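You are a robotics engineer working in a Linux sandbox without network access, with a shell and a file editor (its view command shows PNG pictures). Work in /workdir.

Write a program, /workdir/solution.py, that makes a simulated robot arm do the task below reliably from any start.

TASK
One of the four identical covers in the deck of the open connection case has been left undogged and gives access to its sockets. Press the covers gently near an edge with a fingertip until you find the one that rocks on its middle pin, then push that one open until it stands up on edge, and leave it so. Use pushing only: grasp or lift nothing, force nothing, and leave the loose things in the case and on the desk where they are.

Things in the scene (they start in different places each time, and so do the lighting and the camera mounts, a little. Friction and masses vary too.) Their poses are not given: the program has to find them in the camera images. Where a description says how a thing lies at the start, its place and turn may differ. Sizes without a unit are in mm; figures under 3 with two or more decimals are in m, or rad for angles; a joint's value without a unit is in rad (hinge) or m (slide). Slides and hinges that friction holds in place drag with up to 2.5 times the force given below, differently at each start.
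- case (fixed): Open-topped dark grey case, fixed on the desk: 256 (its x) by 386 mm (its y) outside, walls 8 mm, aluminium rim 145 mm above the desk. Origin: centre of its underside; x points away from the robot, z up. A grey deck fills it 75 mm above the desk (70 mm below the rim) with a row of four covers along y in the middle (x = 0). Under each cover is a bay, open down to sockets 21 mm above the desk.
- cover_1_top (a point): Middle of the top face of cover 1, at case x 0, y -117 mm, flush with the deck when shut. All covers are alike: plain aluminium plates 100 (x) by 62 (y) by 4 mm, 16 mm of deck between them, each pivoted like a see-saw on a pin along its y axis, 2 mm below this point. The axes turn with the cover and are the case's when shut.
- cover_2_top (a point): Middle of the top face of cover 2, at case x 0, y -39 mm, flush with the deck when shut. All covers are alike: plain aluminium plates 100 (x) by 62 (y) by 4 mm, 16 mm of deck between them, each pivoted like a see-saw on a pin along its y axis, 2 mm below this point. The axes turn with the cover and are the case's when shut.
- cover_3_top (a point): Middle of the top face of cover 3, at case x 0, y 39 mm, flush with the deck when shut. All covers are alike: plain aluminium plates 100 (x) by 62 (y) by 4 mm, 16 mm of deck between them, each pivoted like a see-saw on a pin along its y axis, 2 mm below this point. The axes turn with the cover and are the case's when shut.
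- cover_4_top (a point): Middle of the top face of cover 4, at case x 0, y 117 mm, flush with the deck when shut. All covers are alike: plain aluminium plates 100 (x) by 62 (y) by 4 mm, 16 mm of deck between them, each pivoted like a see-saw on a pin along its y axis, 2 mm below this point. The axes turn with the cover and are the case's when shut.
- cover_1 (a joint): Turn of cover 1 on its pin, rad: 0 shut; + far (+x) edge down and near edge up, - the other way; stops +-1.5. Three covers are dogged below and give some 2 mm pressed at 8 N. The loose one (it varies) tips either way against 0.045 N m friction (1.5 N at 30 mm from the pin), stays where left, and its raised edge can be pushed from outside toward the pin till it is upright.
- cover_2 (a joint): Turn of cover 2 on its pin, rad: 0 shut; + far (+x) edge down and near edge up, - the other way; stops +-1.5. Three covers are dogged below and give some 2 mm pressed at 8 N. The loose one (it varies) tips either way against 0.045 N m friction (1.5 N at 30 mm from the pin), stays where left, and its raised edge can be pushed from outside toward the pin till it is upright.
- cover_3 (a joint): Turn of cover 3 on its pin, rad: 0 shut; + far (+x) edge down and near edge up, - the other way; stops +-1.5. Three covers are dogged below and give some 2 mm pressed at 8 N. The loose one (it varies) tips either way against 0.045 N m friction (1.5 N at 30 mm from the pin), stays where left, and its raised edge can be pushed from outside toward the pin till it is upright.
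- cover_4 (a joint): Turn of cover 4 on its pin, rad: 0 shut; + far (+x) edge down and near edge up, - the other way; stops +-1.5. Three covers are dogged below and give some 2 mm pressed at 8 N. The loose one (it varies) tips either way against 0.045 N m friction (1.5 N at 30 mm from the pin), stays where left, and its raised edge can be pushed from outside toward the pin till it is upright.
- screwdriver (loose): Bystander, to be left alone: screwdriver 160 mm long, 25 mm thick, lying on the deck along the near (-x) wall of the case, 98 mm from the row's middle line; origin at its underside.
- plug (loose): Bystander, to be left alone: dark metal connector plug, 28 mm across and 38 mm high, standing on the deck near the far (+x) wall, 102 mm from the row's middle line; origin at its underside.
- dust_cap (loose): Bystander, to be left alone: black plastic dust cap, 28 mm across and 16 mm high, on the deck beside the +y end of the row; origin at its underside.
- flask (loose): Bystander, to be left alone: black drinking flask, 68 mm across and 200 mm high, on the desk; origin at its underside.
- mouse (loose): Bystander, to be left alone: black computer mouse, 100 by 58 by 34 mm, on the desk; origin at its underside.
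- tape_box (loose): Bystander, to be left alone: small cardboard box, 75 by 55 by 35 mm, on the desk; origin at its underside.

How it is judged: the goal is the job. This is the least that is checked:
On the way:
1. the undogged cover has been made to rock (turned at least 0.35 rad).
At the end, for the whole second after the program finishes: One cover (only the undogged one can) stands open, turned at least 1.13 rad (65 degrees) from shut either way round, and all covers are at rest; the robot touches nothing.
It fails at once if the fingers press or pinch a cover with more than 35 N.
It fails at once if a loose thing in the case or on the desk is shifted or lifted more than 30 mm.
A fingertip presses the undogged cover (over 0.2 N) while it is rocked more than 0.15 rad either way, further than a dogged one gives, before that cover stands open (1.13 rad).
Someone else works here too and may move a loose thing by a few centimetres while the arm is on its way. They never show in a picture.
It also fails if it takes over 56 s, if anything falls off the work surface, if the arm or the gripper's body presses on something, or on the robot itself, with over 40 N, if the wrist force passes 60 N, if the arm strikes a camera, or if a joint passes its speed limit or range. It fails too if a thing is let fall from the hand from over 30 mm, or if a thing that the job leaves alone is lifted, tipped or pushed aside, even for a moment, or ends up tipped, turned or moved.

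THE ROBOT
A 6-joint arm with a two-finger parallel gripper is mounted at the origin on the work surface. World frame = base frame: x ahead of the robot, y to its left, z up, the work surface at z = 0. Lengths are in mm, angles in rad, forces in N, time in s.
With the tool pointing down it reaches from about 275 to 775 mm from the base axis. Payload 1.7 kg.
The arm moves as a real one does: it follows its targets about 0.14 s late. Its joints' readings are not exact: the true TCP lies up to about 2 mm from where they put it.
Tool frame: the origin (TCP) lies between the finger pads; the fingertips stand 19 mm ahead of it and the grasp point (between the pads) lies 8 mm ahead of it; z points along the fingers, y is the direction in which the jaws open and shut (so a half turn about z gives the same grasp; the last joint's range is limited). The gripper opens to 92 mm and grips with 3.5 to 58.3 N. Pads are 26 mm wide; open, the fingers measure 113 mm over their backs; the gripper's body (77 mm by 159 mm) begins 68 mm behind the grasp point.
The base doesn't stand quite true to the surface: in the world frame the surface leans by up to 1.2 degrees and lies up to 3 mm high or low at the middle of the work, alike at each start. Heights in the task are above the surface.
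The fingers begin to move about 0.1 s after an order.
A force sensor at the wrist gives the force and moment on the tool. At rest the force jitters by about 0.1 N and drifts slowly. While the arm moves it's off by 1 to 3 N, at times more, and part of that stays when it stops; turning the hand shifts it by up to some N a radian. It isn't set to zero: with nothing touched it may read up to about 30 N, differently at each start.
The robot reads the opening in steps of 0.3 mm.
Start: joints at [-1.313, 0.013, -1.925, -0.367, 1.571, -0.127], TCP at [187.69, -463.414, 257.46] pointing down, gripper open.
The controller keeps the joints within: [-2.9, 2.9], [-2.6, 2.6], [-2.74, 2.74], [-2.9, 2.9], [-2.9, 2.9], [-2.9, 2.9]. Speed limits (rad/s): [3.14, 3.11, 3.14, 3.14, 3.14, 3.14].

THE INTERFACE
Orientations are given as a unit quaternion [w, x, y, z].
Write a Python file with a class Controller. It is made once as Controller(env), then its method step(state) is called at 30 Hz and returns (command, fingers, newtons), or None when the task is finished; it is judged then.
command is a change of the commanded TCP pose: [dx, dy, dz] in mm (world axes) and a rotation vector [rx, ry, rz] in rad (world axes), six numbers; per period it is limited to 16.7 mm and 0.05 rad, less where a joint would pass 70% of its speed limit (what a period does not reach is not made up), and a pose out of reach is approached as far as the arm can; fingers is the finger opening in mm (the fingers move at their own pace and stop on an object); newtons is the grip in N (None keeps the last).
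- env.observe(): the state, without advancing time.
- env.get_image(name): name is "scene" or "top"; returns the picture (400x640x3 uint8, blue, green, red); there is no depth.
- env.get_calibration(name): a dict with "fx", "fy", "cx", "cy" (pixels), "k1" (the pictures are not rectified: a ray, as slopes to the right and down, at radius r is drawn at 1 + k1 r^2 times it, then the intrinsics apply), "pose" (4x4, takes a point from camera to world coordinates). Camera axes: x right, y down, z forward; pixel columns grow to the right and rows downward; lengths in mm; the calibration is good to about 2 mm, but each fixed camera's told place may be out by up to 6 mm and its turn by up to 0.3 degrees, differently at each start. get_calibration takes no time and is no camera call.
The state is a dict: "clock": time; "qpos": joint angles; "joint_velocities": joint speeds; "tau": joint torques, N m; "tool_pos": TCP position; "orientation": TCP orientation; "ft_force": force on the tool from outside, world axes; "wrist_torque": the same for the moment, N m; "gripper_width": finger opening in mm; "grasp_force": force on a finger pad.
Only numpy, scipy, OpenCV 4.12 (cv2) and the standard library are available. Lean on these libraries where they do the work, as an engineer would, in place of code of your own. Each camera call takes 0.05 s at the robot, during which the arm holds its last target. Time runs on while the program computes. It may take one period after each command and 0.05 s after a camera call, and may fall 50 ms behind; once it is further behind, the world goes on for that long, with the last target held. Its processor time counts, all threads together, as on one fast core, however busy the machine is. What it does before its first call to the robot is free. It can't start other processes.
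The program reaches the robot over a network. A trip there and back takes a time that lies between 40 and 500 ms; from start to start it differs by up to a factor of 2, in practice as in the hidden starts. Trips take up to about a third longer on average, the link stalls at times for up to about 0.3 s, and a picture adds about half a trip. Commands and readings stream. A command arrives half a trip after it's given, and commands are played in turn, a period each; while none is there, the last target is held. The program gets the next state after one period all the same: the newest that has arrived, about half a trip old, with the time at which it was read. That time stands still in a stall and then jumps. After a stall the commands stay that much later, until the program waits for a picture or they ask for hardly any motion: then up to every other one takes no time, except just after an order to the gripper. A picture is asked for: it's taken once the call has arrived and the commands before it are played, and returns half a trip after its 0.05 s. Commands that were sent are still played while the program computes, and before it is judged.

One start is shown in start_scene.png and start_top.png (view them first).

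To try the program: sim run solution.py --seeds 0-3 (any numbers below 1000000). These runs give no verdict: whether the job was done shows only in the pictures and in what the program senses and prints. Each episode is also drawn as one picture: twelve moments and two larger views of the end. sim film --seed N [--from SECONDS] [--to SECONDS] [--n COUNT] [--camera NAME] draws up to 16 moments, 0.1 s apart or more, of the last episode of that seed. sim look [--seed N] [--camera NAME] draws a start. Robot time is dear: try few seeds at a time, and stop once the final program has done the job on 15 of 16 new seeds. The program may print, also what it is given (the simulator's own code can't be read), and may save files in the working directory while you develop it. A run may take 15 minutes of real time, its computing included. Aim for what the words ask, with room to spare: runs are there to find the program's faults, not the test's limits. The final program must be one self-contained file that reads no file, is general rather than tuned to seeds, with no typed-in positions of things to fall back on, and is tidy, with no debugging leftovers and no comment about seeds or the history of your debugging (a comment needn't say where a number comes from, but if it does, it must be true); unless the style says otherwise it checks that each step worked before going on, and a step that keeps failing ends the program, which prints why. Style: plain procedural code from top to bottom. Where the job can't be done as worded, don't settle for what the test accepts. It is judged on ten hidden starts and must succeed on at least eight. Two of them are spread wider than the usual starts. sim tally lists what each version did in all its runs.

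View /workdir/start_scene.png

View /workdir/start_top.png

```bash
cd /workdir; ls -la; sim --help; sim run --help; sim look --help; sim film --help; nproc; python3 -V
```

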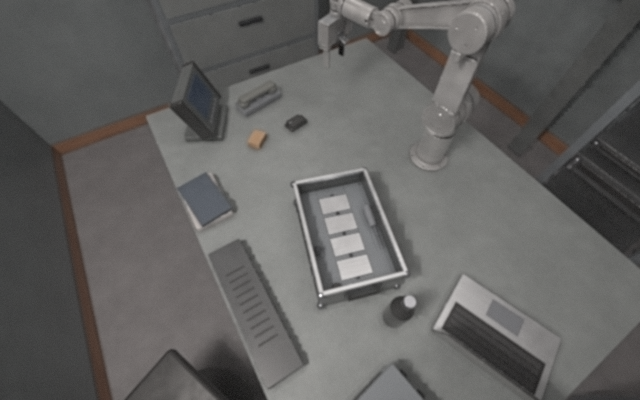

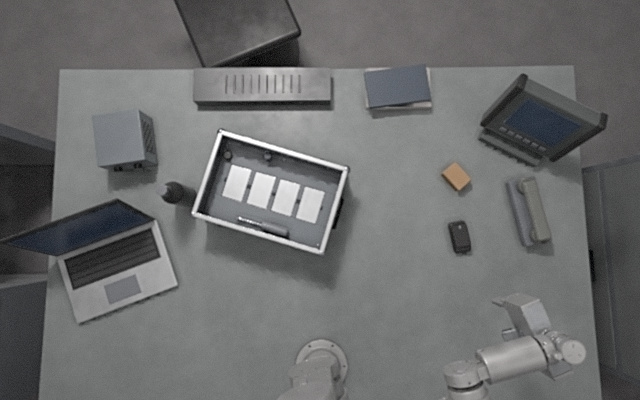

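```text
total 652
drwxr-xr-x  3 agent agent   4096 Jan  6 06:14 .
drwxr-xr-x 23 root  root    4096 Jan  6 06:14 ..
drwxr-xr-x  2 agent agent   4096 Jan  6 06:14 pics
-rw-r--r--  1 agent agent 311419 Jan  1  1970 start_scene.png
-rw-r--r--  1 agent agent 339700 Jan  1  1970 start_top.png
usage: sim [-h] {run,look,film,tally} ...

positional arguments:
  {run,look,film,tally}

options:
  -h, --help            show this help message and exit
usage: sim run [-h] [--seeds SEEDS] [--film] program

positional arguments:
  program

options:
  -h, --help     show this help message and exit
  --seeds SEEDS
  --film
usage: sim look [-h] [--seed SEED] [--camera CAMERA]

options:
  -h, --help       show this help message and exit
  --seed SEED
  --camera CAMERA
usage: sim film [-h] [--seed SEED] [--from START] [--to STOP] [--n N]
                [--camera CAMERA]

options:
  -h, --help       show this help message and exit
  --seed SEED
  --from START
  --to STOP
  --n N
  --camera CAMERA
4
Python 3.13.15
```

```bash
cd /workdir; mkdir -p data; cat > grab.py <<'E'
import numpy as np, pickle, time, os
class Controller:
    def __init__(s, env):
        s.env=env; s.n=0
        d={}
        st=env.observe(); print(st)
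        for c in ("top","scene"):
            d[c]=[env.get_image(c) for _ in range(2)]; d[c+"_cal"]=env.get_calibration(c); print(d[c+"_cal"], env.observe()["clock"])
        d["st"]=st
        pickle.dump(d,open("data/g_%d.pkl"%(time.time()*1000),"wb"))
    def step(s, st):
        s.n+=1
        print(st["clock"], end=" ")
        if s.n>5: return None
        return np.zeros(6), 92, None
E
time sim run grab.py --seeds 0-7; ls data pics
```

```text
seed 0: ran (2.4 s)
  peaks (forces smoothed over 0.04 s; joint_speed as a share of its limit): {'wrist_N': 0.01, 'joint_speed': 0.0}
  printed:
    {'clock': 0.0, 'qpos': array([-1.31280859,  0.01328274, -1.92598593, -0.36719598,  1.57080297,
           -0.12684208]), 'joint_velocities': array([ 0.00038863, -0.00023008, -0.00069231, -0.00038683, -0.00080196,
           -0.000425  ]), 'tau': array([-1.95180326e-01, -1.71249891e+01,  1.31329270e+01, -3.19777358e+00,
           -1.57387509e-02,  6.99114401e-03]), 'tool_pos': array([ 187.6308505 , -463.20467003,  256.97090105]), 'orientation': array([-4.23216245e-04,  8.29277046e-01, -5.58837341e-01, -4.77668916e-04]), 'ft_force': array([  3.52803846,   6.66489709, -11.15630299]), 'wrist_torque': array([ 0.21768613, -0.01329565,  0.06150882]), 'grasp_force': 0.0, 'gripper_width': 91.924}
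    {'fx': 384.5587615735856, 'fy': 384.5587615735856, 'cx': 323.8719272529518, 'cy': 193.70208415527037, 'k1': 0.028100229727457487, 'pose': array([[ 1.11337876e-02, -9.93773286e-01,  1.10863410e-01,
             3.95664879e+02],
           [-9.99867644e-01, -9.74901778e-03,  1.30250420e-02,
            -4.08092094e+01],
           [-1.18631294e-02, -1.10993755e-01, -9.93750297e-01,
             1.22407023e+03],
           [ 0.00000000e+00,  0.00000000e+00,  0.00000000e+00,
             1.00000000e+00]])} 0.3833
    {'fx': 299.2314955254784, 'fy': 299.2314955254784, 'cx': 322.6068007391701, 'cy': 199.47151735677238, 'k1': -0.01130195699336198, 'pose': array([[-8.37206121e-01,  4.69724684e-01, -2.80079690e-01,
             8.12151777e+02],
           [ 5.46874387e-01,  7.22606935e-01, -4.22809203e-01,
             4.20294575e+02],
           [ 3.78360707e-03, -5.07146862e-01, -8.61851347e-01,
             9.83760582e+02],
           [ 0.00000000e+00,  0.00000000e+00,  0.00000000e+00,
             1.00000000e+00]])} 0.8083
    0.8083 0.85 0.8833 0.9083 0.9583 0.975 
seed 1: ran (2.38 s)
  peaks (forces smoothed over 0.04 s; joint_speed as a share of its limit): {'wrist_N': 0.01, 'joint_speed': 0.0}
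  printed:
    {'clock': 0.0, 'qpos': array([-1.31278877,  0.0133009 , -1.92601357, -0.36721571,  1.57080857,
           -0.12678965]), 'joint_velocities': array([-4.51565984e-04,  3.62196993e-04, -5.13113628e-04,  6.82673888e-05,
            1.53604599e-03,  6.35134507e-04]), 'tau': array([-1.91248119e-01, -1.71487672e+01,  1.31419017e+01, -3.19508069e+00,
            4.29890070e-03,  1.66239757e-02]), 'tool_pos': array([ 187.63991797, -463.19602368,  256.95223711]), 'orientation': array([-4.33899031e-04,  8.29267928e-01, -5.58850857e-01, -4.85642619e-04]), 'ft_force': array([ 0.96046762, -6.43654219, -2.87903496]), 'wrist_torque': array([0.02105775, 0.00333667, 0.00843724]), 'grasp_force': 0.0, 'gripper_width': 91.924}
    {'fx': 384.5587615735856, 'fy': 384.5587615735856, 'cx': 323.8719272529518, 'cy': 193.70208415527037, 'k1': 0.028100229727457487, 'pose': array([[ 1.40767266e-02, -9.93338645e-01,  1.14368622e-01,
             3.95205608e+02],
           [-9.99800506e-01, -1.56038797e-02, -1.24686152e-02,
            -1.99263857e+01],
           [ 1.41701516e-02, -1.14170289e-01, -9.93360132e-01,
             1.20619126e+03],
           [ 0.00000000e+00,  0.00000000e+00,  0.00000000e+00,
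             1.00000000e+00]])} 0.3333
    {'fx': 299.2314955254784, 'fy': 299.2314955254784, 'cx': 322.6068007391701, 'cy': 199.47151735677238, 'k1': -0.01130195699336198, 'pose': array([[-8.66326766e-01,  4.38427181e-01, -2.39289660e-01,
             7.96297813e+02],
           [ 4.99255823e-01,  7.45822136e-01, -4.41013565e-01,
             4.41037153e+02],
           [-1.48848087e-02, -5.01528612e-01, -8.65013002e-01,
             9.84277504e+02],
           [ 0.00000000e+00,  0.00000000e+00,  0.00000000e+00,
             1.00000000e+00]])} 0.7917
    0.7917 0.825 0.85 0.8833 0.925 0.9583 
seed 2: ran (2.23 s)
  peaks (forces smoothed over 0.04 s; joint_speed as a share of its limit): {'wrist_N': 0.01, 'joint_speed': 0.0}
  printed:
    {'clock': 0.0, 'qpos': array([-1.31276209,  0.01330158, -1.92600082, -0.36719783,  1.570787  ,
           -0.12677375]), 'joint_velocities': array([-0.00060308, -0.00039638,  0.00129705,  0.00055721,  0.00094733,
           -0.00131839]), 'tau': array([-1.95115185e-01, -1.71647510e+01,  1.31322184e+01, -3.19813506e+00,
           -1.40933909e-02, -1.33238853e-02]), 'tool_pos': array([ 187.64809851, -463.19251735,  256.95460721]), 'orientation': array([-4.27696671e-04,  8.29270941e-01, -5.58846382e-01, -4.94944273e-04]), 'ft_force': array([-0.26481933, -2.38472801, -9.59604672]), 'wrist_torque': array([ 0.05977394, -0.14261678,  0.03463254]), 'grasp_force': 0.0, 'gripper_width': 91.924}
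    {'fx': 384.5587615735856, 'fy': 384.5587615735856, 'cx': 323.8719272529518, 'cy': 193.70208415527037, 'k1': 0.028100229727457487, 'pose': array([[ 2.73049854e-03, -9.94193672e-01,  1.07570844e-01,
             3.93013771e+02],
           [-9.99105035e-01,  1.82835055e-03,  4.22585640e-02,
            -4.85973622e+01],
           [-4.22098741e-02, -1.07589959e-01, -9.93298911e-01,
             1.20708588e+03],
           [ 0.00000000e+00,  0.00000000e+00,  0.00000000e+00,
             1.00000000e+00]])} 0.375
    {'fx': 299.2314955254784, 'fy': 299.2314955254784, 'cx': 322.6068007391701, 'cy': 199.47151735677238, 'k1': -0.01130195699336198, 'pose': array([[-8.77841590e-01,  4.09111645e-01, -2.49041773e-01,
             7.84727851e+02],
           [ 4.78884346e-01,  7.58412636e-01, -4.42131266e-01,
             4.46595381e+02],
           [ 7.99537813e-03, -5.07383420e-01, -8.61683317e-01,
             9.78312180e+02],
           [ 0.00000000e+00,  0.00000000e+00,  0.00000000e+00,
             1.00000000e+00]])} 0.675
    0.675 0.7167 0.75 0.7833 0.8167 0.85 
seed 3: ran (2.3 s)
  peaks (forces smoothed over 0.04 s; joint_speed as a share of its limit): {'wrist_N': 0.01, 'joint_speed': 0.0}
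  printed:
    {'clock': 0.0, 'qpos': array([-1.31278132,  0.01329801, -1.92602062, -0.36720008,  1.57083524,
           -0.1268001 ]), 'joint_velocities': array([-8.03170741e-04,  7.55078044e-04,  6.57378070e-04,  7.99063387e-04,
           -2.88972595e-05, -1.03306775e-03]), 'tau': array([-2.10291904e-01, -1.71916055e+01,  1.31281333e+01, -3.17779162e+00,
           -5.53662177e-03, -2.86244600e-03]), 'tool_pos': array([ 187.64726971, -463.18796631,  256.94709309]), 'orientation': array([-4.50451636e-04,  8.29272918e-01, -5.58843439e-01, -4.84289367e-04]), 'ft_force': array([3.17101205, 0.04820071, 0.41518334]), 'wrist_torque': array([-0.00733735, -0.04031162,  0.02949029]), 'grasp_force': 0.0, 'gripper_width': 91.924}
    {'fx': 384.5587615735856, 'fy': 384.5587615735856, 'cx': 323.8719272529518, 'cy': 193.70208415527037, 'k1': 0.028100229727457487, 'pose': array([[ 1.50361547e-02, -9.97401263e-01,  7.04601590e-02,
             4.21586359e+02],
           [-9.99749846e-01, -1.38297932e-02,  1.75778782e-02,
            -5.24922324e+01],
           [-1.65577485e-02, -7.07068368e-02, -9.97359707e-01,
             1.24024258e+03],
           [ 0.00000000e+00,  0.00000000e+00,  0.00000000e+00,
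             1.00000000e+00]])} 0.325
    {'fx': 299.2314955254784, 'fy': 299.2314955254784, 'cx': 322.6068007391701, 'cy': 199.47151735677238, 'k1': -0.01130195699336198, 'pose': array([[-8.69749460e-01,  4.21316069e-01, -2.56960399e-01,
             8.01727381e+02],
           [ 4.93456417e-01,  7.36098764e-01, -4.63313472e-01,
             4.46376482e+02],
           [-6.05317864e-03, -5.29765400e-01, -8.48122621e-01,
             9.79162170e+02],
           [ 0.00000000e+00,  0.00000000e+00,  0.00000000e+00,
             1.00000000e+00]])} 0.725
    0.725 0.7583 0.7833 0.8333 0.8667 0.9 
seed 4: ran (2.37 s)
  peaks (forces smoothed over 0.04 s; joint_speed as a share of its limit): {'wrist_N': 0.01, 'joint_speed': 0.0}
  printed:
    {'clock': 0.0, 'qpos': array([-1.3127841 ,  0.01330173, -1.92600642, -0.36718419,  1.5708127 ,
           -0.12680145]), 'joint_velocities': array([-0.00035173,  0.00043573,  0.00017882, -0.0004235 , -0.00034965,
           -0.00013599]), 'tau': array([-1.98277515e-01, -1.71788203e+01,  1.31280521e+01, -3.19094420e+00,
           -3.03099618e-02, -1.01848557e-02]), 'tool_pos': array([ 187.64183013, -463.19087285,  256.94906351]), 'orientation': array([-4.43762834e-04,  8.29272521e-01, -5.58844026e-01, -4.93754337e-04]), 'ft_force': array([-7.96105789, -0.72129294, -2.37622968]), 'wrist_torque': array([-0.03564914,  0.21790432,  0.06261016]), 'grasp_force': 0.0, 'gripper_width': 91.924}
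    {'fx': 384.5587615735856, 'fy': 384.5587615735856, 'cx': 323.8719272529518, 'cy': 193.70208415527037, 'k1': 0.028100229727457487, 'pose': array([[-2.71579720e-02, -9.93584140e-01,  1.09786163e-01,
             4.11656614e+02],
           [-9.99521801e-01,  2.86151856e-02,  1.17192323e-02,
            -4.93742944e+01],
           [-1.47855948e-02, -1.09415393e-01, -9.93886139e-01,
             1.22980633e+03],
           [ 0.00000000e+00,  0.00000000e+00,  0.00000000e+00,
             1.00000000e+00]])} 0.3917
    {'fx': 299.2314955254784, 'fy': 299.2314955254784, 'cx': 322.6068007391701, 'cy': 199.47151735677238, 'k1': -0.01130195699336198, 'pose': array([[-8.32638656e-01,  4.58504193e-01, -3.10623202e-01,
             8.25283908e+02],
           [ 5.53690174e-01,  7.01168794e-01, -4.49209876e-01,
             4.37090850e+02],
           [ 1.18346847e-02, -5.46018522e-01, -8.37689509e-01,
             9.73579754e+02],
           [ 0.00000000e+00,  0.00000000e+00,  0.00000000e+00,
             1.00000000e+00]])} 0.7917
    0.7917 0.7917 0.825 0.8833 0.9167 0.9583 
seed 5: ran (2.3 s)
  peaks (forces smoothed over 0.04 s; joint_speed as a share of its limit): {'wrist_N': 0.01, 'joint_speed': 0.0}
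  printed:
    {'clock': 0.0, 'qpos': array([-1.31277982,  0.01328072, -1.92601157, -0.36723031,  1.57081647,
           -0.12682635]), 'joint_velocities': array([ 1.11212205e-04,  1.43029418e-03, -6.79294629e-05, -9.65588845e-04,
            5.85586135e-04, -4.44103546e-04]), 'tau': array([-1.96483899e-01, -1.72120543e+01,  1.31098898e+01, -3.18258655e+00,
           -3.51767663e-02,  8.17997322e-03]), 'tool_pos': array([ 187.64656859, -463.19749412,  256.96612952]), 'orientation': array([-4.24753841e-04,  8.29280690e-01, -5.58831939e-01, -4.69206340e-04]), 'ft_force': array([ 1.47689399, -7.82169502, -1.54682787]), 'wrist_torque': array([-0.54015143, -0.05871205, -0.22503272]), 'grasp_force': 0.0, 'gripper_width': 91.924}
    {'fx': 384.5587615735856, 'fy': 384.5587615735856, 'cx': 323.8719272529518, 'cy': 193.70208415527037, 'k1': 0.028100229727457487, 'pose': array([[-6.90515504e-03, -9.94851360e-01,  1.01109297e-01,
             3.98729224e+02],
           [-9.99959798e-01,  7.44805658e-03,  4.99293139e-03,
            -4.12342759e+01],
           [-5.72029235e-03, -1.01070756e-01, -9.94862795e-01,
             1.23745514e+03],
           [ 0.00000000e+00,  0.00000000e+00,  0.00000000e+00,
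             1.00000000e+00]])} 0.4667
    {'fx': 299.2314955254784, 'fy': 299.2314955254784, 'cx': 322.6068007391701, 'cy': 199.47151735677238, 'k1': -0.01130195699336198, 'pose': array([[-8.58383098e-01,  4.35810630e-01, -2.70642849e-01,
             8.24357646e+02],
           [ 5.13003203e-01,  7.26648862e-01, -4.56956393e-01,
             4.41519794e+02],
           [-2.48413561e-03, -5.31084293e-01, -8.47315350e-01,
             9.80705362e+02],
           [ 0.00000000e+00,  0.00000000e+00,  0.00000000e+00,
             1.00000000e+00]])} 0.7667
    0.7667 0.7917 0.8333 0.8667 0.9 0.925 
seed 6: ran (2.09 s)
  peaks (forces smoothed over 0.04 s; joint_speed as a share of its limit): {'wrist_N': 0.01, 'joint_speed': 0.0}
  printed:
    {'clock': 0.0, 'qpos': array([-1.31281037,  0.01327746, -1.92601229, -0.36720859,  1.57078042,
           -0.12677717]), 'joint_velocities': array([-8.75757952e-04,  1.19554856e-03,  6.13921547e-04, -5.19433338e-04,
           -1.78118775e-04, -4.53434424e-05]), 'tau': array([-2.03916089e-01, -1.71807342e+01,  1.31310187e+01, -3.17395130e+00,
            3.26056048e-03,  7.84628396e-03]), 'tool_pos': array([ 187.62407913, -463.20058852,  256.96306704]), 'orientation': array([-4.17518630e-04,  8.29258414e-01, -5.58864983e-01, -4.88304983e-04]), 'ft_force': array([-3.43117276,  8.90612669,  0.98182404]), 'wrist_torque': array([ 0.27391557,  0.13046398, -0.26729921]), 'grasp_force': 0.0, 'gripper_width': 91.924}
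    {'fx': 384.5587615735856, 'fy': 384.5587615735856, 'cx': 323.8719272529518, 'cy': 193.70208415527037, 'k1': 0.028100229727457487, 'pose': array([[ 1.83501212e-02, -9.91502824e-01,  1.28784405e-01,
             3.90874763e+02],
           [-9.99830031e-01, -1.84270335e-02,  5.94376742e-04,
            -3.59521248e+01],
           [ 1.78378833e-03, -1.28773423e-01, -9.91672438e-01,
             1.20415141e+03],
           [ 0.00000000e+00,  0.00000000e+00,  0.00000000e+00,
             1.00000000e+00]])} 0.2667
    {'fx': 299.2314955254784, 'fy': 299.2314955254784, 'cx': 322.6068007391701, 'cy': 199.47151735677238, 'k1': -0.01130195699336198, 'pose': array([[-8.47093177e-01,  4.51915020e-01, -2.79653292e-01,
             8.14155590e+02],
           [ 5.31421523e-01,  7.25179122e-01, -4.37842902e-01,
             4.48195876e+02],
           [ 4.93094458e-03, -5.19507513e-01, -8.54451655e-01,
             9.89063830e+02],
           [ 0.00000000e+00,  0.00000000e+00,  0.00000000e+00,
             1.00000000e+00]])} 0.5583
    0.5583 0.5917 0.625 0.6583 0.6833 0.7333 
seed 7: ran (2.19 s)
  peaks (forces smoothed over 0.04 s; joint_speed as a share of its limit): {'wrist_N': 0.01, 'joint_speed': 0.0}
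  printed:
    {'clock': 0.0, 'qpos': array([-1.31280311,  0.01330241, -1.92601651, -0.36723792,  1.57081286,
           -0.12681993]), 'joint_velocities': array([-0.00070343,  0.00019391,  0.00058861,  0.00022825,  0.00121859,
           -0.00112731]), 'tau': array([ -0.19874836, -17.16028994,  13.11632129,  -3.15665829,
            -0.02798762,  -0.02547943]), 'tool_pos': array([ 187.63505124, -463.20198815,  256.95446338]), 'orientation': array([-4.29671543e-04,  8.29272386e-01, -5.58844251e-01, -4.77541807e-04]), 'ft_force': array([ 1.87901119, -6.24800287,  0.6780532 ]), 'wrist_torque': array([-0.14211299, -0.05298078, -0.06722297]), 'grasp_force': 0.0, 'gripper_width': 91.924}
    {'fx': 384.5587615735856, 'fy': 384.5587615735856, 'cx': 323.8719272529518, 'cy': 193.70208415527037, 'k1': 0.028100229727457487, 'pose': array([[ 2.99469688e-02, -9.91458361e-01,  1.26938948e-01,
             3.79984701e+02],
           [-9.99249495e-01, -2.65739854e-02,  2.81827877e-02,
            -4.08174154e+01],
           [-2.45687868e-02, -1.27687669e-01, -9.91510078e-01,
             1.21427317e+03],
           [ 0.00000000e+00,  0.00000000e+00,  0.00000000e+00,
             1.00000000e+00]])} 0.2917
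    {'fx': 299.2314955254784, 'fy': 299.2314955254784, 'cx': 322.6068007391701, 'cy': 199.47151735677238, 'k1': -0.01130195699336198, 'pose': array([[-8.56074319e-01,  4.50876599e-01, -2.52679746e-01,
             7.87563560e+02],
           [ 5.16657626e-01,  7.33082554e-01, -4.42328912e-01,
             4.27031352e+02],
           [-1.42006419e-02, -5.09215339e-01, -8.60521981e-01,
             9.58785659e+02],
           [ 0.00000000e+00,  0.00000000e+00,  0.00000000e+00,
             1.00000000e+00]])} 0.6333
    0.6333 0.6583 0.6917 0.7333 0.7583 0.7917 
seed 0 drawn, picture: /workdir/pics/film_8_0.png
seed 1 drawn, picture: /workdir/pics/film_8_1.png
seed 2 drawn, picture: /workdir/pics/film_8_2.png
seed 3 drawn, picture: /workdir/pics/film_8_3.png
seed 4 drawn, picture: /workdir/pics/film_8_4.png
seed 5 drawn, picture: /workdir/pics/film_8_5.png
seed 6 drawn, picture: /workdir/pics/film_8_6.png
seed 7 drawn, picture: /workdir/pics/film_8_7.png
8 run
data:
g_1799216137248.pkl
g_1799216137682.pkl
g_1799216138043.pkl
g_1799216140700.pkl
g_1799216157055.pkl
g_1799216159496.pkl
g_1799216160414.pkl
g_1799216160423.pkl

pics:
film_8_0.png
film_8_1.png
film_8_2.png
film_8_3.png
film_8_4.png
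film_8_5.png
film_8_6.png
film_8_7.png

real	1m30.142s
user	0m0.138s
sys	0m0.065s
```

```bash
cd /workdir; cat > mont.py <<'E'
import pickle,glob,cv2,numpy as np
D=[pickle.load(open(f,'rb')) for f in sorted(glob.glob('data/g_*'))]
for c,(x0,x1,y0,y1) in (("top",(140,460,80,320)),("scene",(200,520,100,340))):
    t=[cv2.resize(d[c][0][y0:y1,x0:x1],None,fx=1.5,fy=1.5,interpolation=cv2.INTER_CUBIC) for d in D]
    cv2.imwrite(f'm_{c}.png',np.vstack([np.hstack(t[:4]),np.hstack(t[4:8])]))
E
python3 mont.py
```

View /workdir/m_top.png

View /workdir/m_scene.png

View /workdir/pics/film_8_0.png

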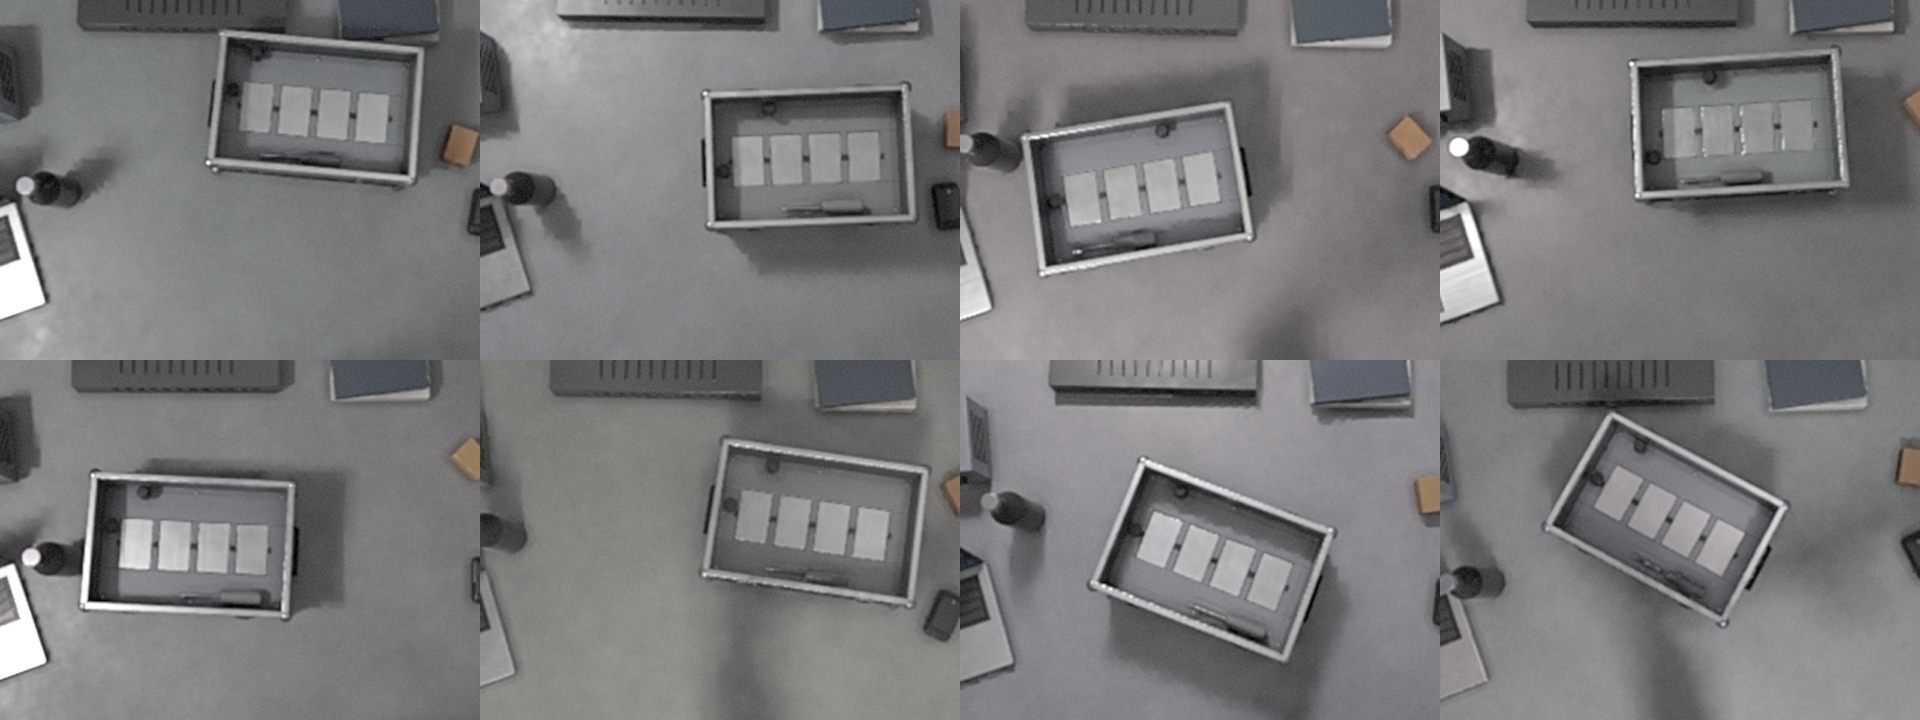

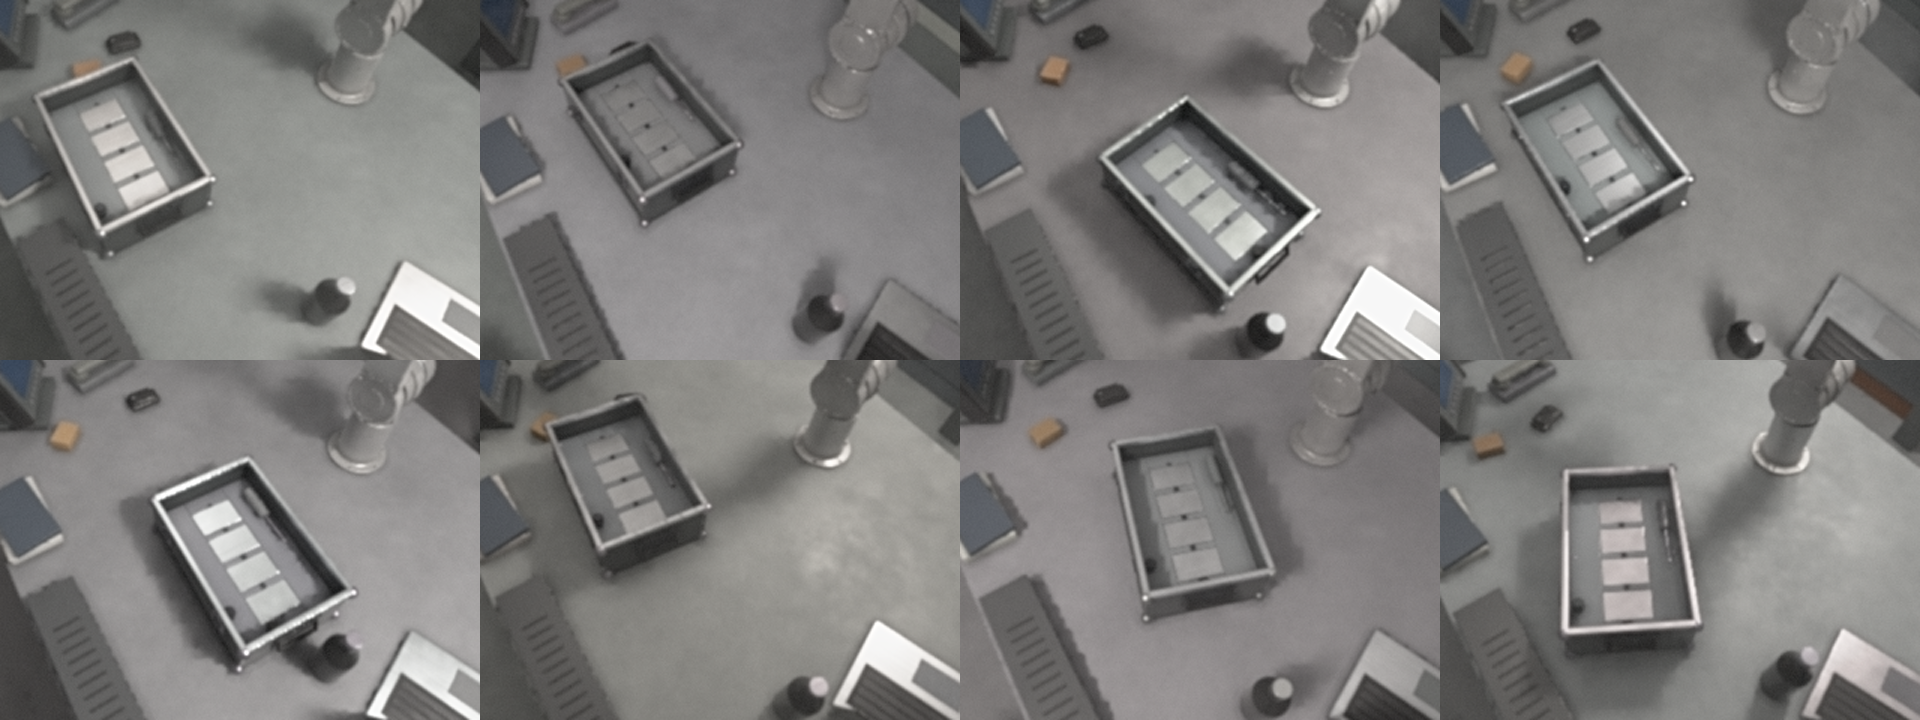

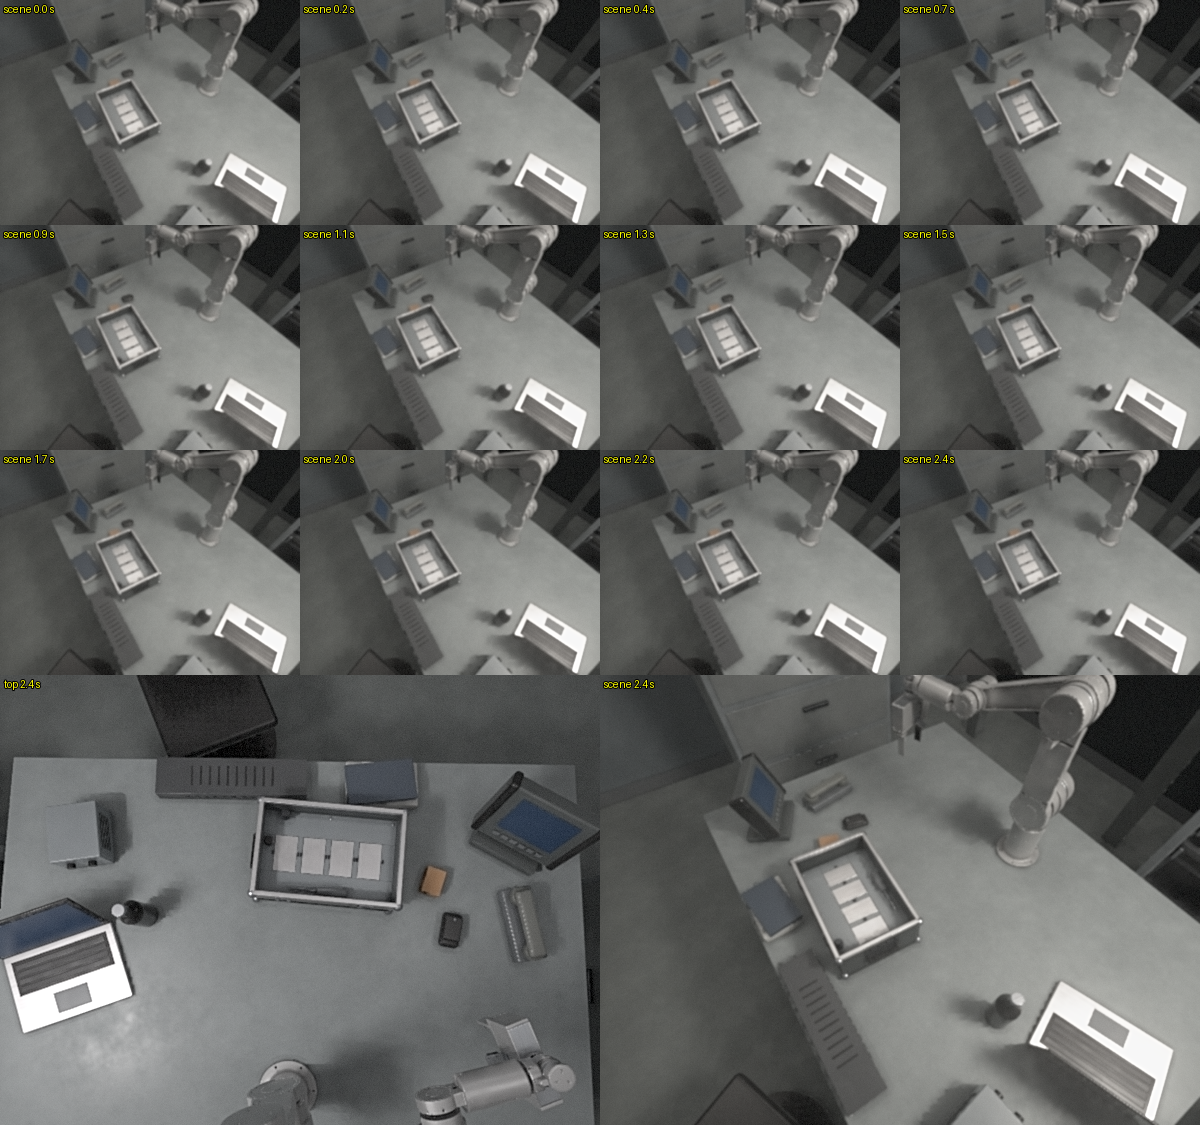

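```bash
cd /workdir; cat > look.py <<'E'
import numpy as np, cv2
from scipy.spatial.transform import Rotation as R
class Controller:
    def __init__(s, env):
        s.env=env; s.g=s.run(); next(s.g)
    def go(s,p,rot,n):
        d=np.r_[(np.array(p)-s.p),(rot*s.r.inv()).as_rotvec()]
        u=np.linspace(0,1,n+1); u=np.diff(u*u*(3-2*u))
        for k in u: s.st=yield d*k,0,10
        for k in range(15): s.st=yield d*0,0,10
        s.p=np.array(p,float); s.r=rot
        print(s.st['tool_pos'],s.st['qpos'],s.st['ft_force'],s.st['gripper_width'])
    def run(s):
        s.st=yield
        s.p=s.st['tool_pos'].copy(); s.r=R.from_quat(np.roll(s.st['orientation'],-1))
        down=lambda a:R.from_euler('z',a)*R.from_euler('x',np.pi)
        yield from s.go([450,-100,350],down(-0.5),70)
        yield from s.go([520,200,560],down(0.0),70)
        for i,a in enumerate((-0.9,0.65)):
            yield from s.go([560,260,600],down(a),60)
            cv2.imwrite(f'h{i}.png',s.env.get_image('scene'))
        for i,a in enumerate((0,np.pi/2)):
            r=R.from_euler('z',0.4)*R.from_euler('y',-1.2)*down(a)
            yield from s.go([620,260,680],r,80)
            cv2.imwrite(f'h{i+2}.png',s.env.get_image('scene'))
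            print(s.env.get_calibration('scene'),s.st)
    def step(s, st):
        try: return s.g.send(st)
        except StopIteration: return None
E
sim run look.py --seeds 0; python3 -c "
import cv2,numpy as np
t=[cv2.resize(cv2.imread(f'h{i}.png'),None,fx=1.5,fy=1.5,interpolation=cv2.INTER_CUBIC) for i in range(4)]
cv2.imwrite('m.png',np.vstack([np.hstack(t[:2]),np.hstack(t[2:])]))
cv2.imwrite('z.png',np.hstack([cv2.resize(cv2.imread('start_top.png')[115:275,180:360],None,fx=5,fy=5,interpolation=cv2.INTER_CUBIC),cv2.resize(cv2.imread('start_scene.png')[155:315,270:430],None,fx=5,fy=5,interpolation=cv2.INTER_CUBIC)]))"
```

View /workdir/m.png

View /workdir/z.png

```text
seed 0: ran (19.21 s)
  peaks (forces smoothed over 0.04 s; joint_speed as a share of its limit): {'wrist_N': 0.49, 'joint_speed': 0.45}
  printed:
    [ 449.71196775 -100.34027399  350.49651735] [-0.35720699 -0.17954426 -1.79777978 -0.04872983  1.57079284  0.14341984] [  0.11409993   6.12644838 -11.60373122] 0.536
    [519.69973788 200.12620829 560.28529271] [ 0.25391051  0.41589604 -0.39080623  0.76364097  1.57043426  0.2533266 ] [ -2.11896987   4.43751012 -11.23540778] 0.536
    [534.35830165 248.21160462 563.23317779] [0.33189532 0.64879589 0.00160456 0.88888308 1.55768888 1.22707943] [  2.03170057   6.88177466 -11.13609996] 0.536
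    [532.08956422 248.24569516 559.16547929] [ 3.16304491e-01  6.49412805e-01  7.23205111e-04  9.05843045e-01
      1.60582936e+00 -3.38788000e-01] [ -3.00393273   0.96138749 -11.10970069] 0.536
    [591.63554804 247.15103194 639.70759133] [ 0.2393903   0.20913195 -1.51128132 -1.37057685  1.75018746 -0.05941068] [  0.21109671   3.77787031 -15.00219537] 0.536
    {'fx': 299.2314955254784, 'fy': 299.2314955254784, 'cx': 322.6068007391701, 'cy': 199.47151735677238, 'k1': -0.01130195699336198, 'pose': array([[-8.37206121e-01,  4.69724684e-01, -2.80079690e-01,
             8.12151777e+02],
           [ 5.46874387e-01,  7.22606935e-01, -4.22809203e-01,
             4.20294575e+02],
           [ 3.78360707e-03, -5.07146862e-01, -8.61851347e-01,
             9.83760582e+02],
           [ 0.00000000e+00,  0.00000000e+00,  0.00000000e+00,
             1.00000000e+00]])} {'clock': 14.2167, 'qpos': array([ 0.2393903 ,  0.20913195, -1.51128132, -1.37057685,  1.75018746,
           -0.05941068]), 'joint_velocities': array([-0.00024011,  0.00489186,  0.00758092, -0.00718677, -0.00162861,
            0.00302086]), 'tau': array([-4.56432592, -8.93799731, 14.87136794, -3.11702885, -0.34420833,
            0.435919  ]), 'tool_pos': array([591.63554804, 247.15103194, 639.70759133]), 'orientation': array([-0.12440956,  0.7993452 ,  0.17224759,  0.56205007]), 'ft_force': array([  0.21109671,   3.77787031, -15.00219537]), 'wrist_torque': array([-0.54888378,  0.9576291 ,  0.10766701]), 'grasp_force': 0.0, 'gripper_width': 0.536}
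    [592.37354643 246.82846895 639.38998307] [ 0.24056847  0.18575628 -1.49364781 -1.27428158  1.74406658 -1.63761609] [  3.5806328   -2.84397008 -14.01998057] 0.536
    {'fx': 299.2314955254784, 'fy': 299.2314955254784, 'cx': 322.6068007391701, 'cy': 199.47151735677238, 'k1': -0.01130195699336198, 'pose': array([[-8.37206121e-01,  4.69724684e-01, -2.80079690e-01,
             8.12151777e+02],
           [ 5.46874387e-01,  7.22606935e-01, -4.22809203e-01,
             4.20294575e+02],
           [ 3.78360707e-03, -5.07146862e-01, -8.61851347e-01,
             9.83760582e+02],
           [ 0.00000000e+00,  0.00000000e+00,  0.00000000e+00,
             1.00000000e+00]])} {'clock': 17.6083, 'qpos': array([ 0.24056847,  0.18575628, -1.49364781, -1.27428158,  1.74406658,
           -1.63761609]), 'joint_velocities': array([ 0.00643146, -0.00430641, -0.00041022,  0.0021207 , -0.00058401,
           -0.00537187]), 'tau': array([  4.82184677, -24.48594839,  15.1442502 ,  -0.77656377,
            -0.30725452,  -0.46295185]), 'tool_pos': array([592.37354643, 246.82846895, 639.38998307]), 'orientation': array([0.29730262, 0.45274591, 0.69938259, 0.46636497]), 'ft_force': array([  3.5806328 ,  -2.84397008, -14.01998057]), 'wrist_torque': array([-0.50566882,  0.82979258, -0.11881545]), 'grasp_force': 0.0, 'gripper_width': 0.536}
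seed 0 drawn, picture: /workdir/pics/film_9_0.png
1 run
```

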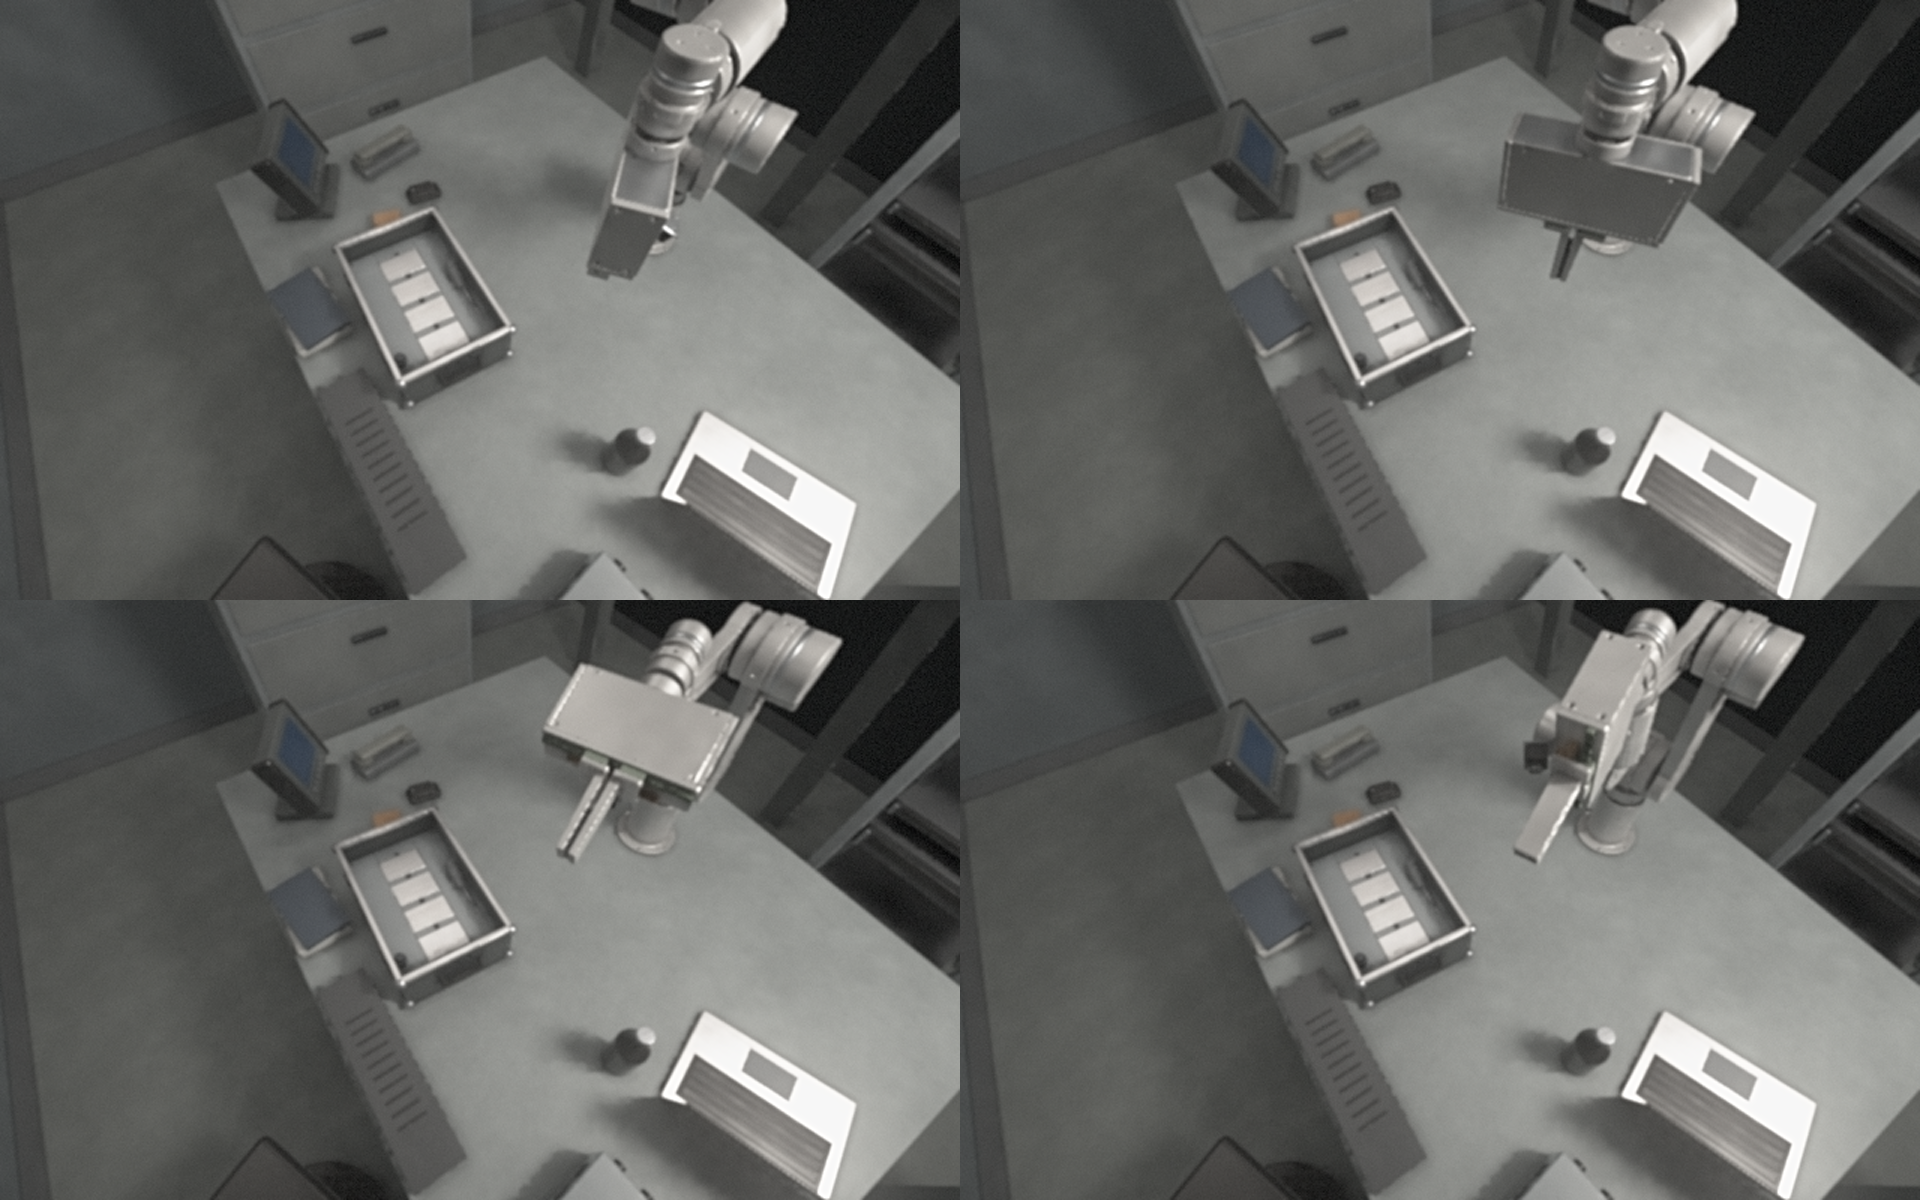

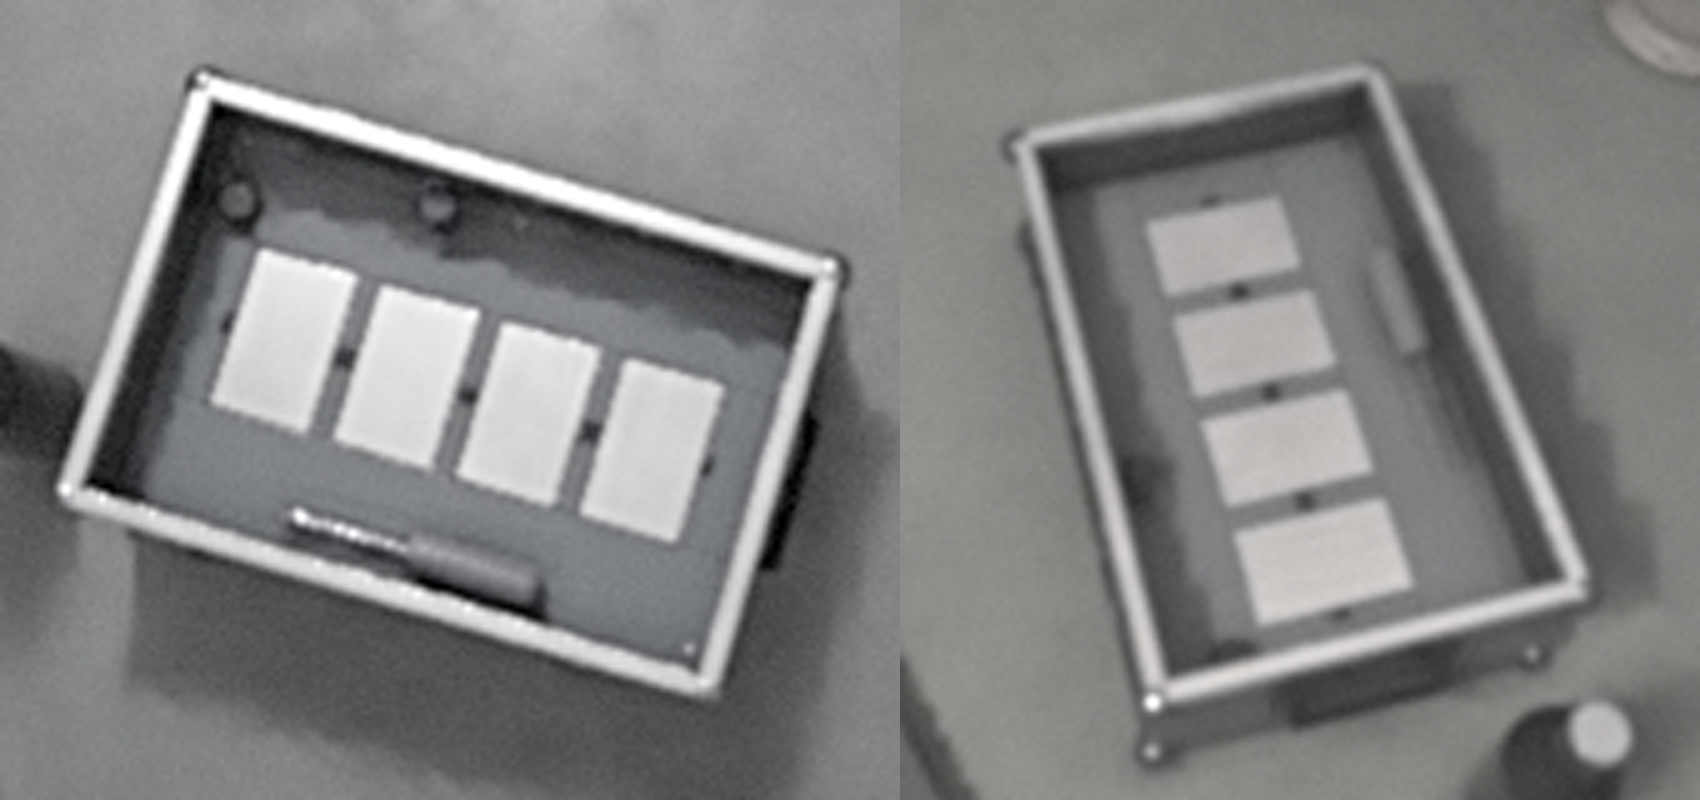

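```bash
cd /workdir; cat > ov.py <<'E'
import cv2,numpy as np,itertools
from scipy.spatial.transform import Rotation as R
T=np.array([[-8.37206121e-01,4.69724684e-01,-2.80079690e-01,8.12151777e+02],[5.46874387e-01,7.22606935e-01,-4.22809203e-01,4.20294575e+02],[3.78360707e-03,-5.07146862e-01,-8.61851347e-01,9.83760582e+02]])
def pr(P):
    c=(P-T[:,3])@T[:,:3]; u=c[:,:2]/c[:,2:]; u=u*(1-.0113*(u**2).sum(1,keepdims=True)); return u*299.23+[322.6,199.47]
out=[]
for i,p,q in((2,[591.6,247.15,639.7],[-0.12440956,0.7993452,0.17224759,0.56205007]),(3,[592.4,246.8,639.4],[0.29730262,0.45274591,0.69938259,0.46636497])):
    im=cv2.resize(cv2.imread(f'h{i}.png')[0:200,340:520],None,fx=5,fy=5,interpolation=cv2.INTER_CUBIC)
    r=R.from_quat(np.roll(q,-1))
    for b,col in(([(-13,13),(-10.5,10.5),(-60,19)],(0,255,0)),([(-38.5,38.5),(-79.5,79.5),(-140,-60)],(0,0,255))):
        V=np.array(list(itertools.product(*b)),float); U=(pr(r.apply(V)+p)-[340,0]+.5)*5
        for a in range(8):
            for c in range(a):
                if (V[a]!=V[c]).sum()==1: cv2.line(im,tuple(U[a].astype(int)),tuple(U[c].astype(int)),col,1)
    U=(pr(r.apply([[0,0,-60],[60,0,-60]])+p)-[340,0]+.5)*5; cv2.arrowedLine(im,tuple(U[0].astype(int)),tuple(U[1].astype(int)),(255,0,0),1)
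    out.append(im)
cv2.imwrite('m.png',np.hstack(out))
E
python3 ov.py
```

View /workdir/m.png

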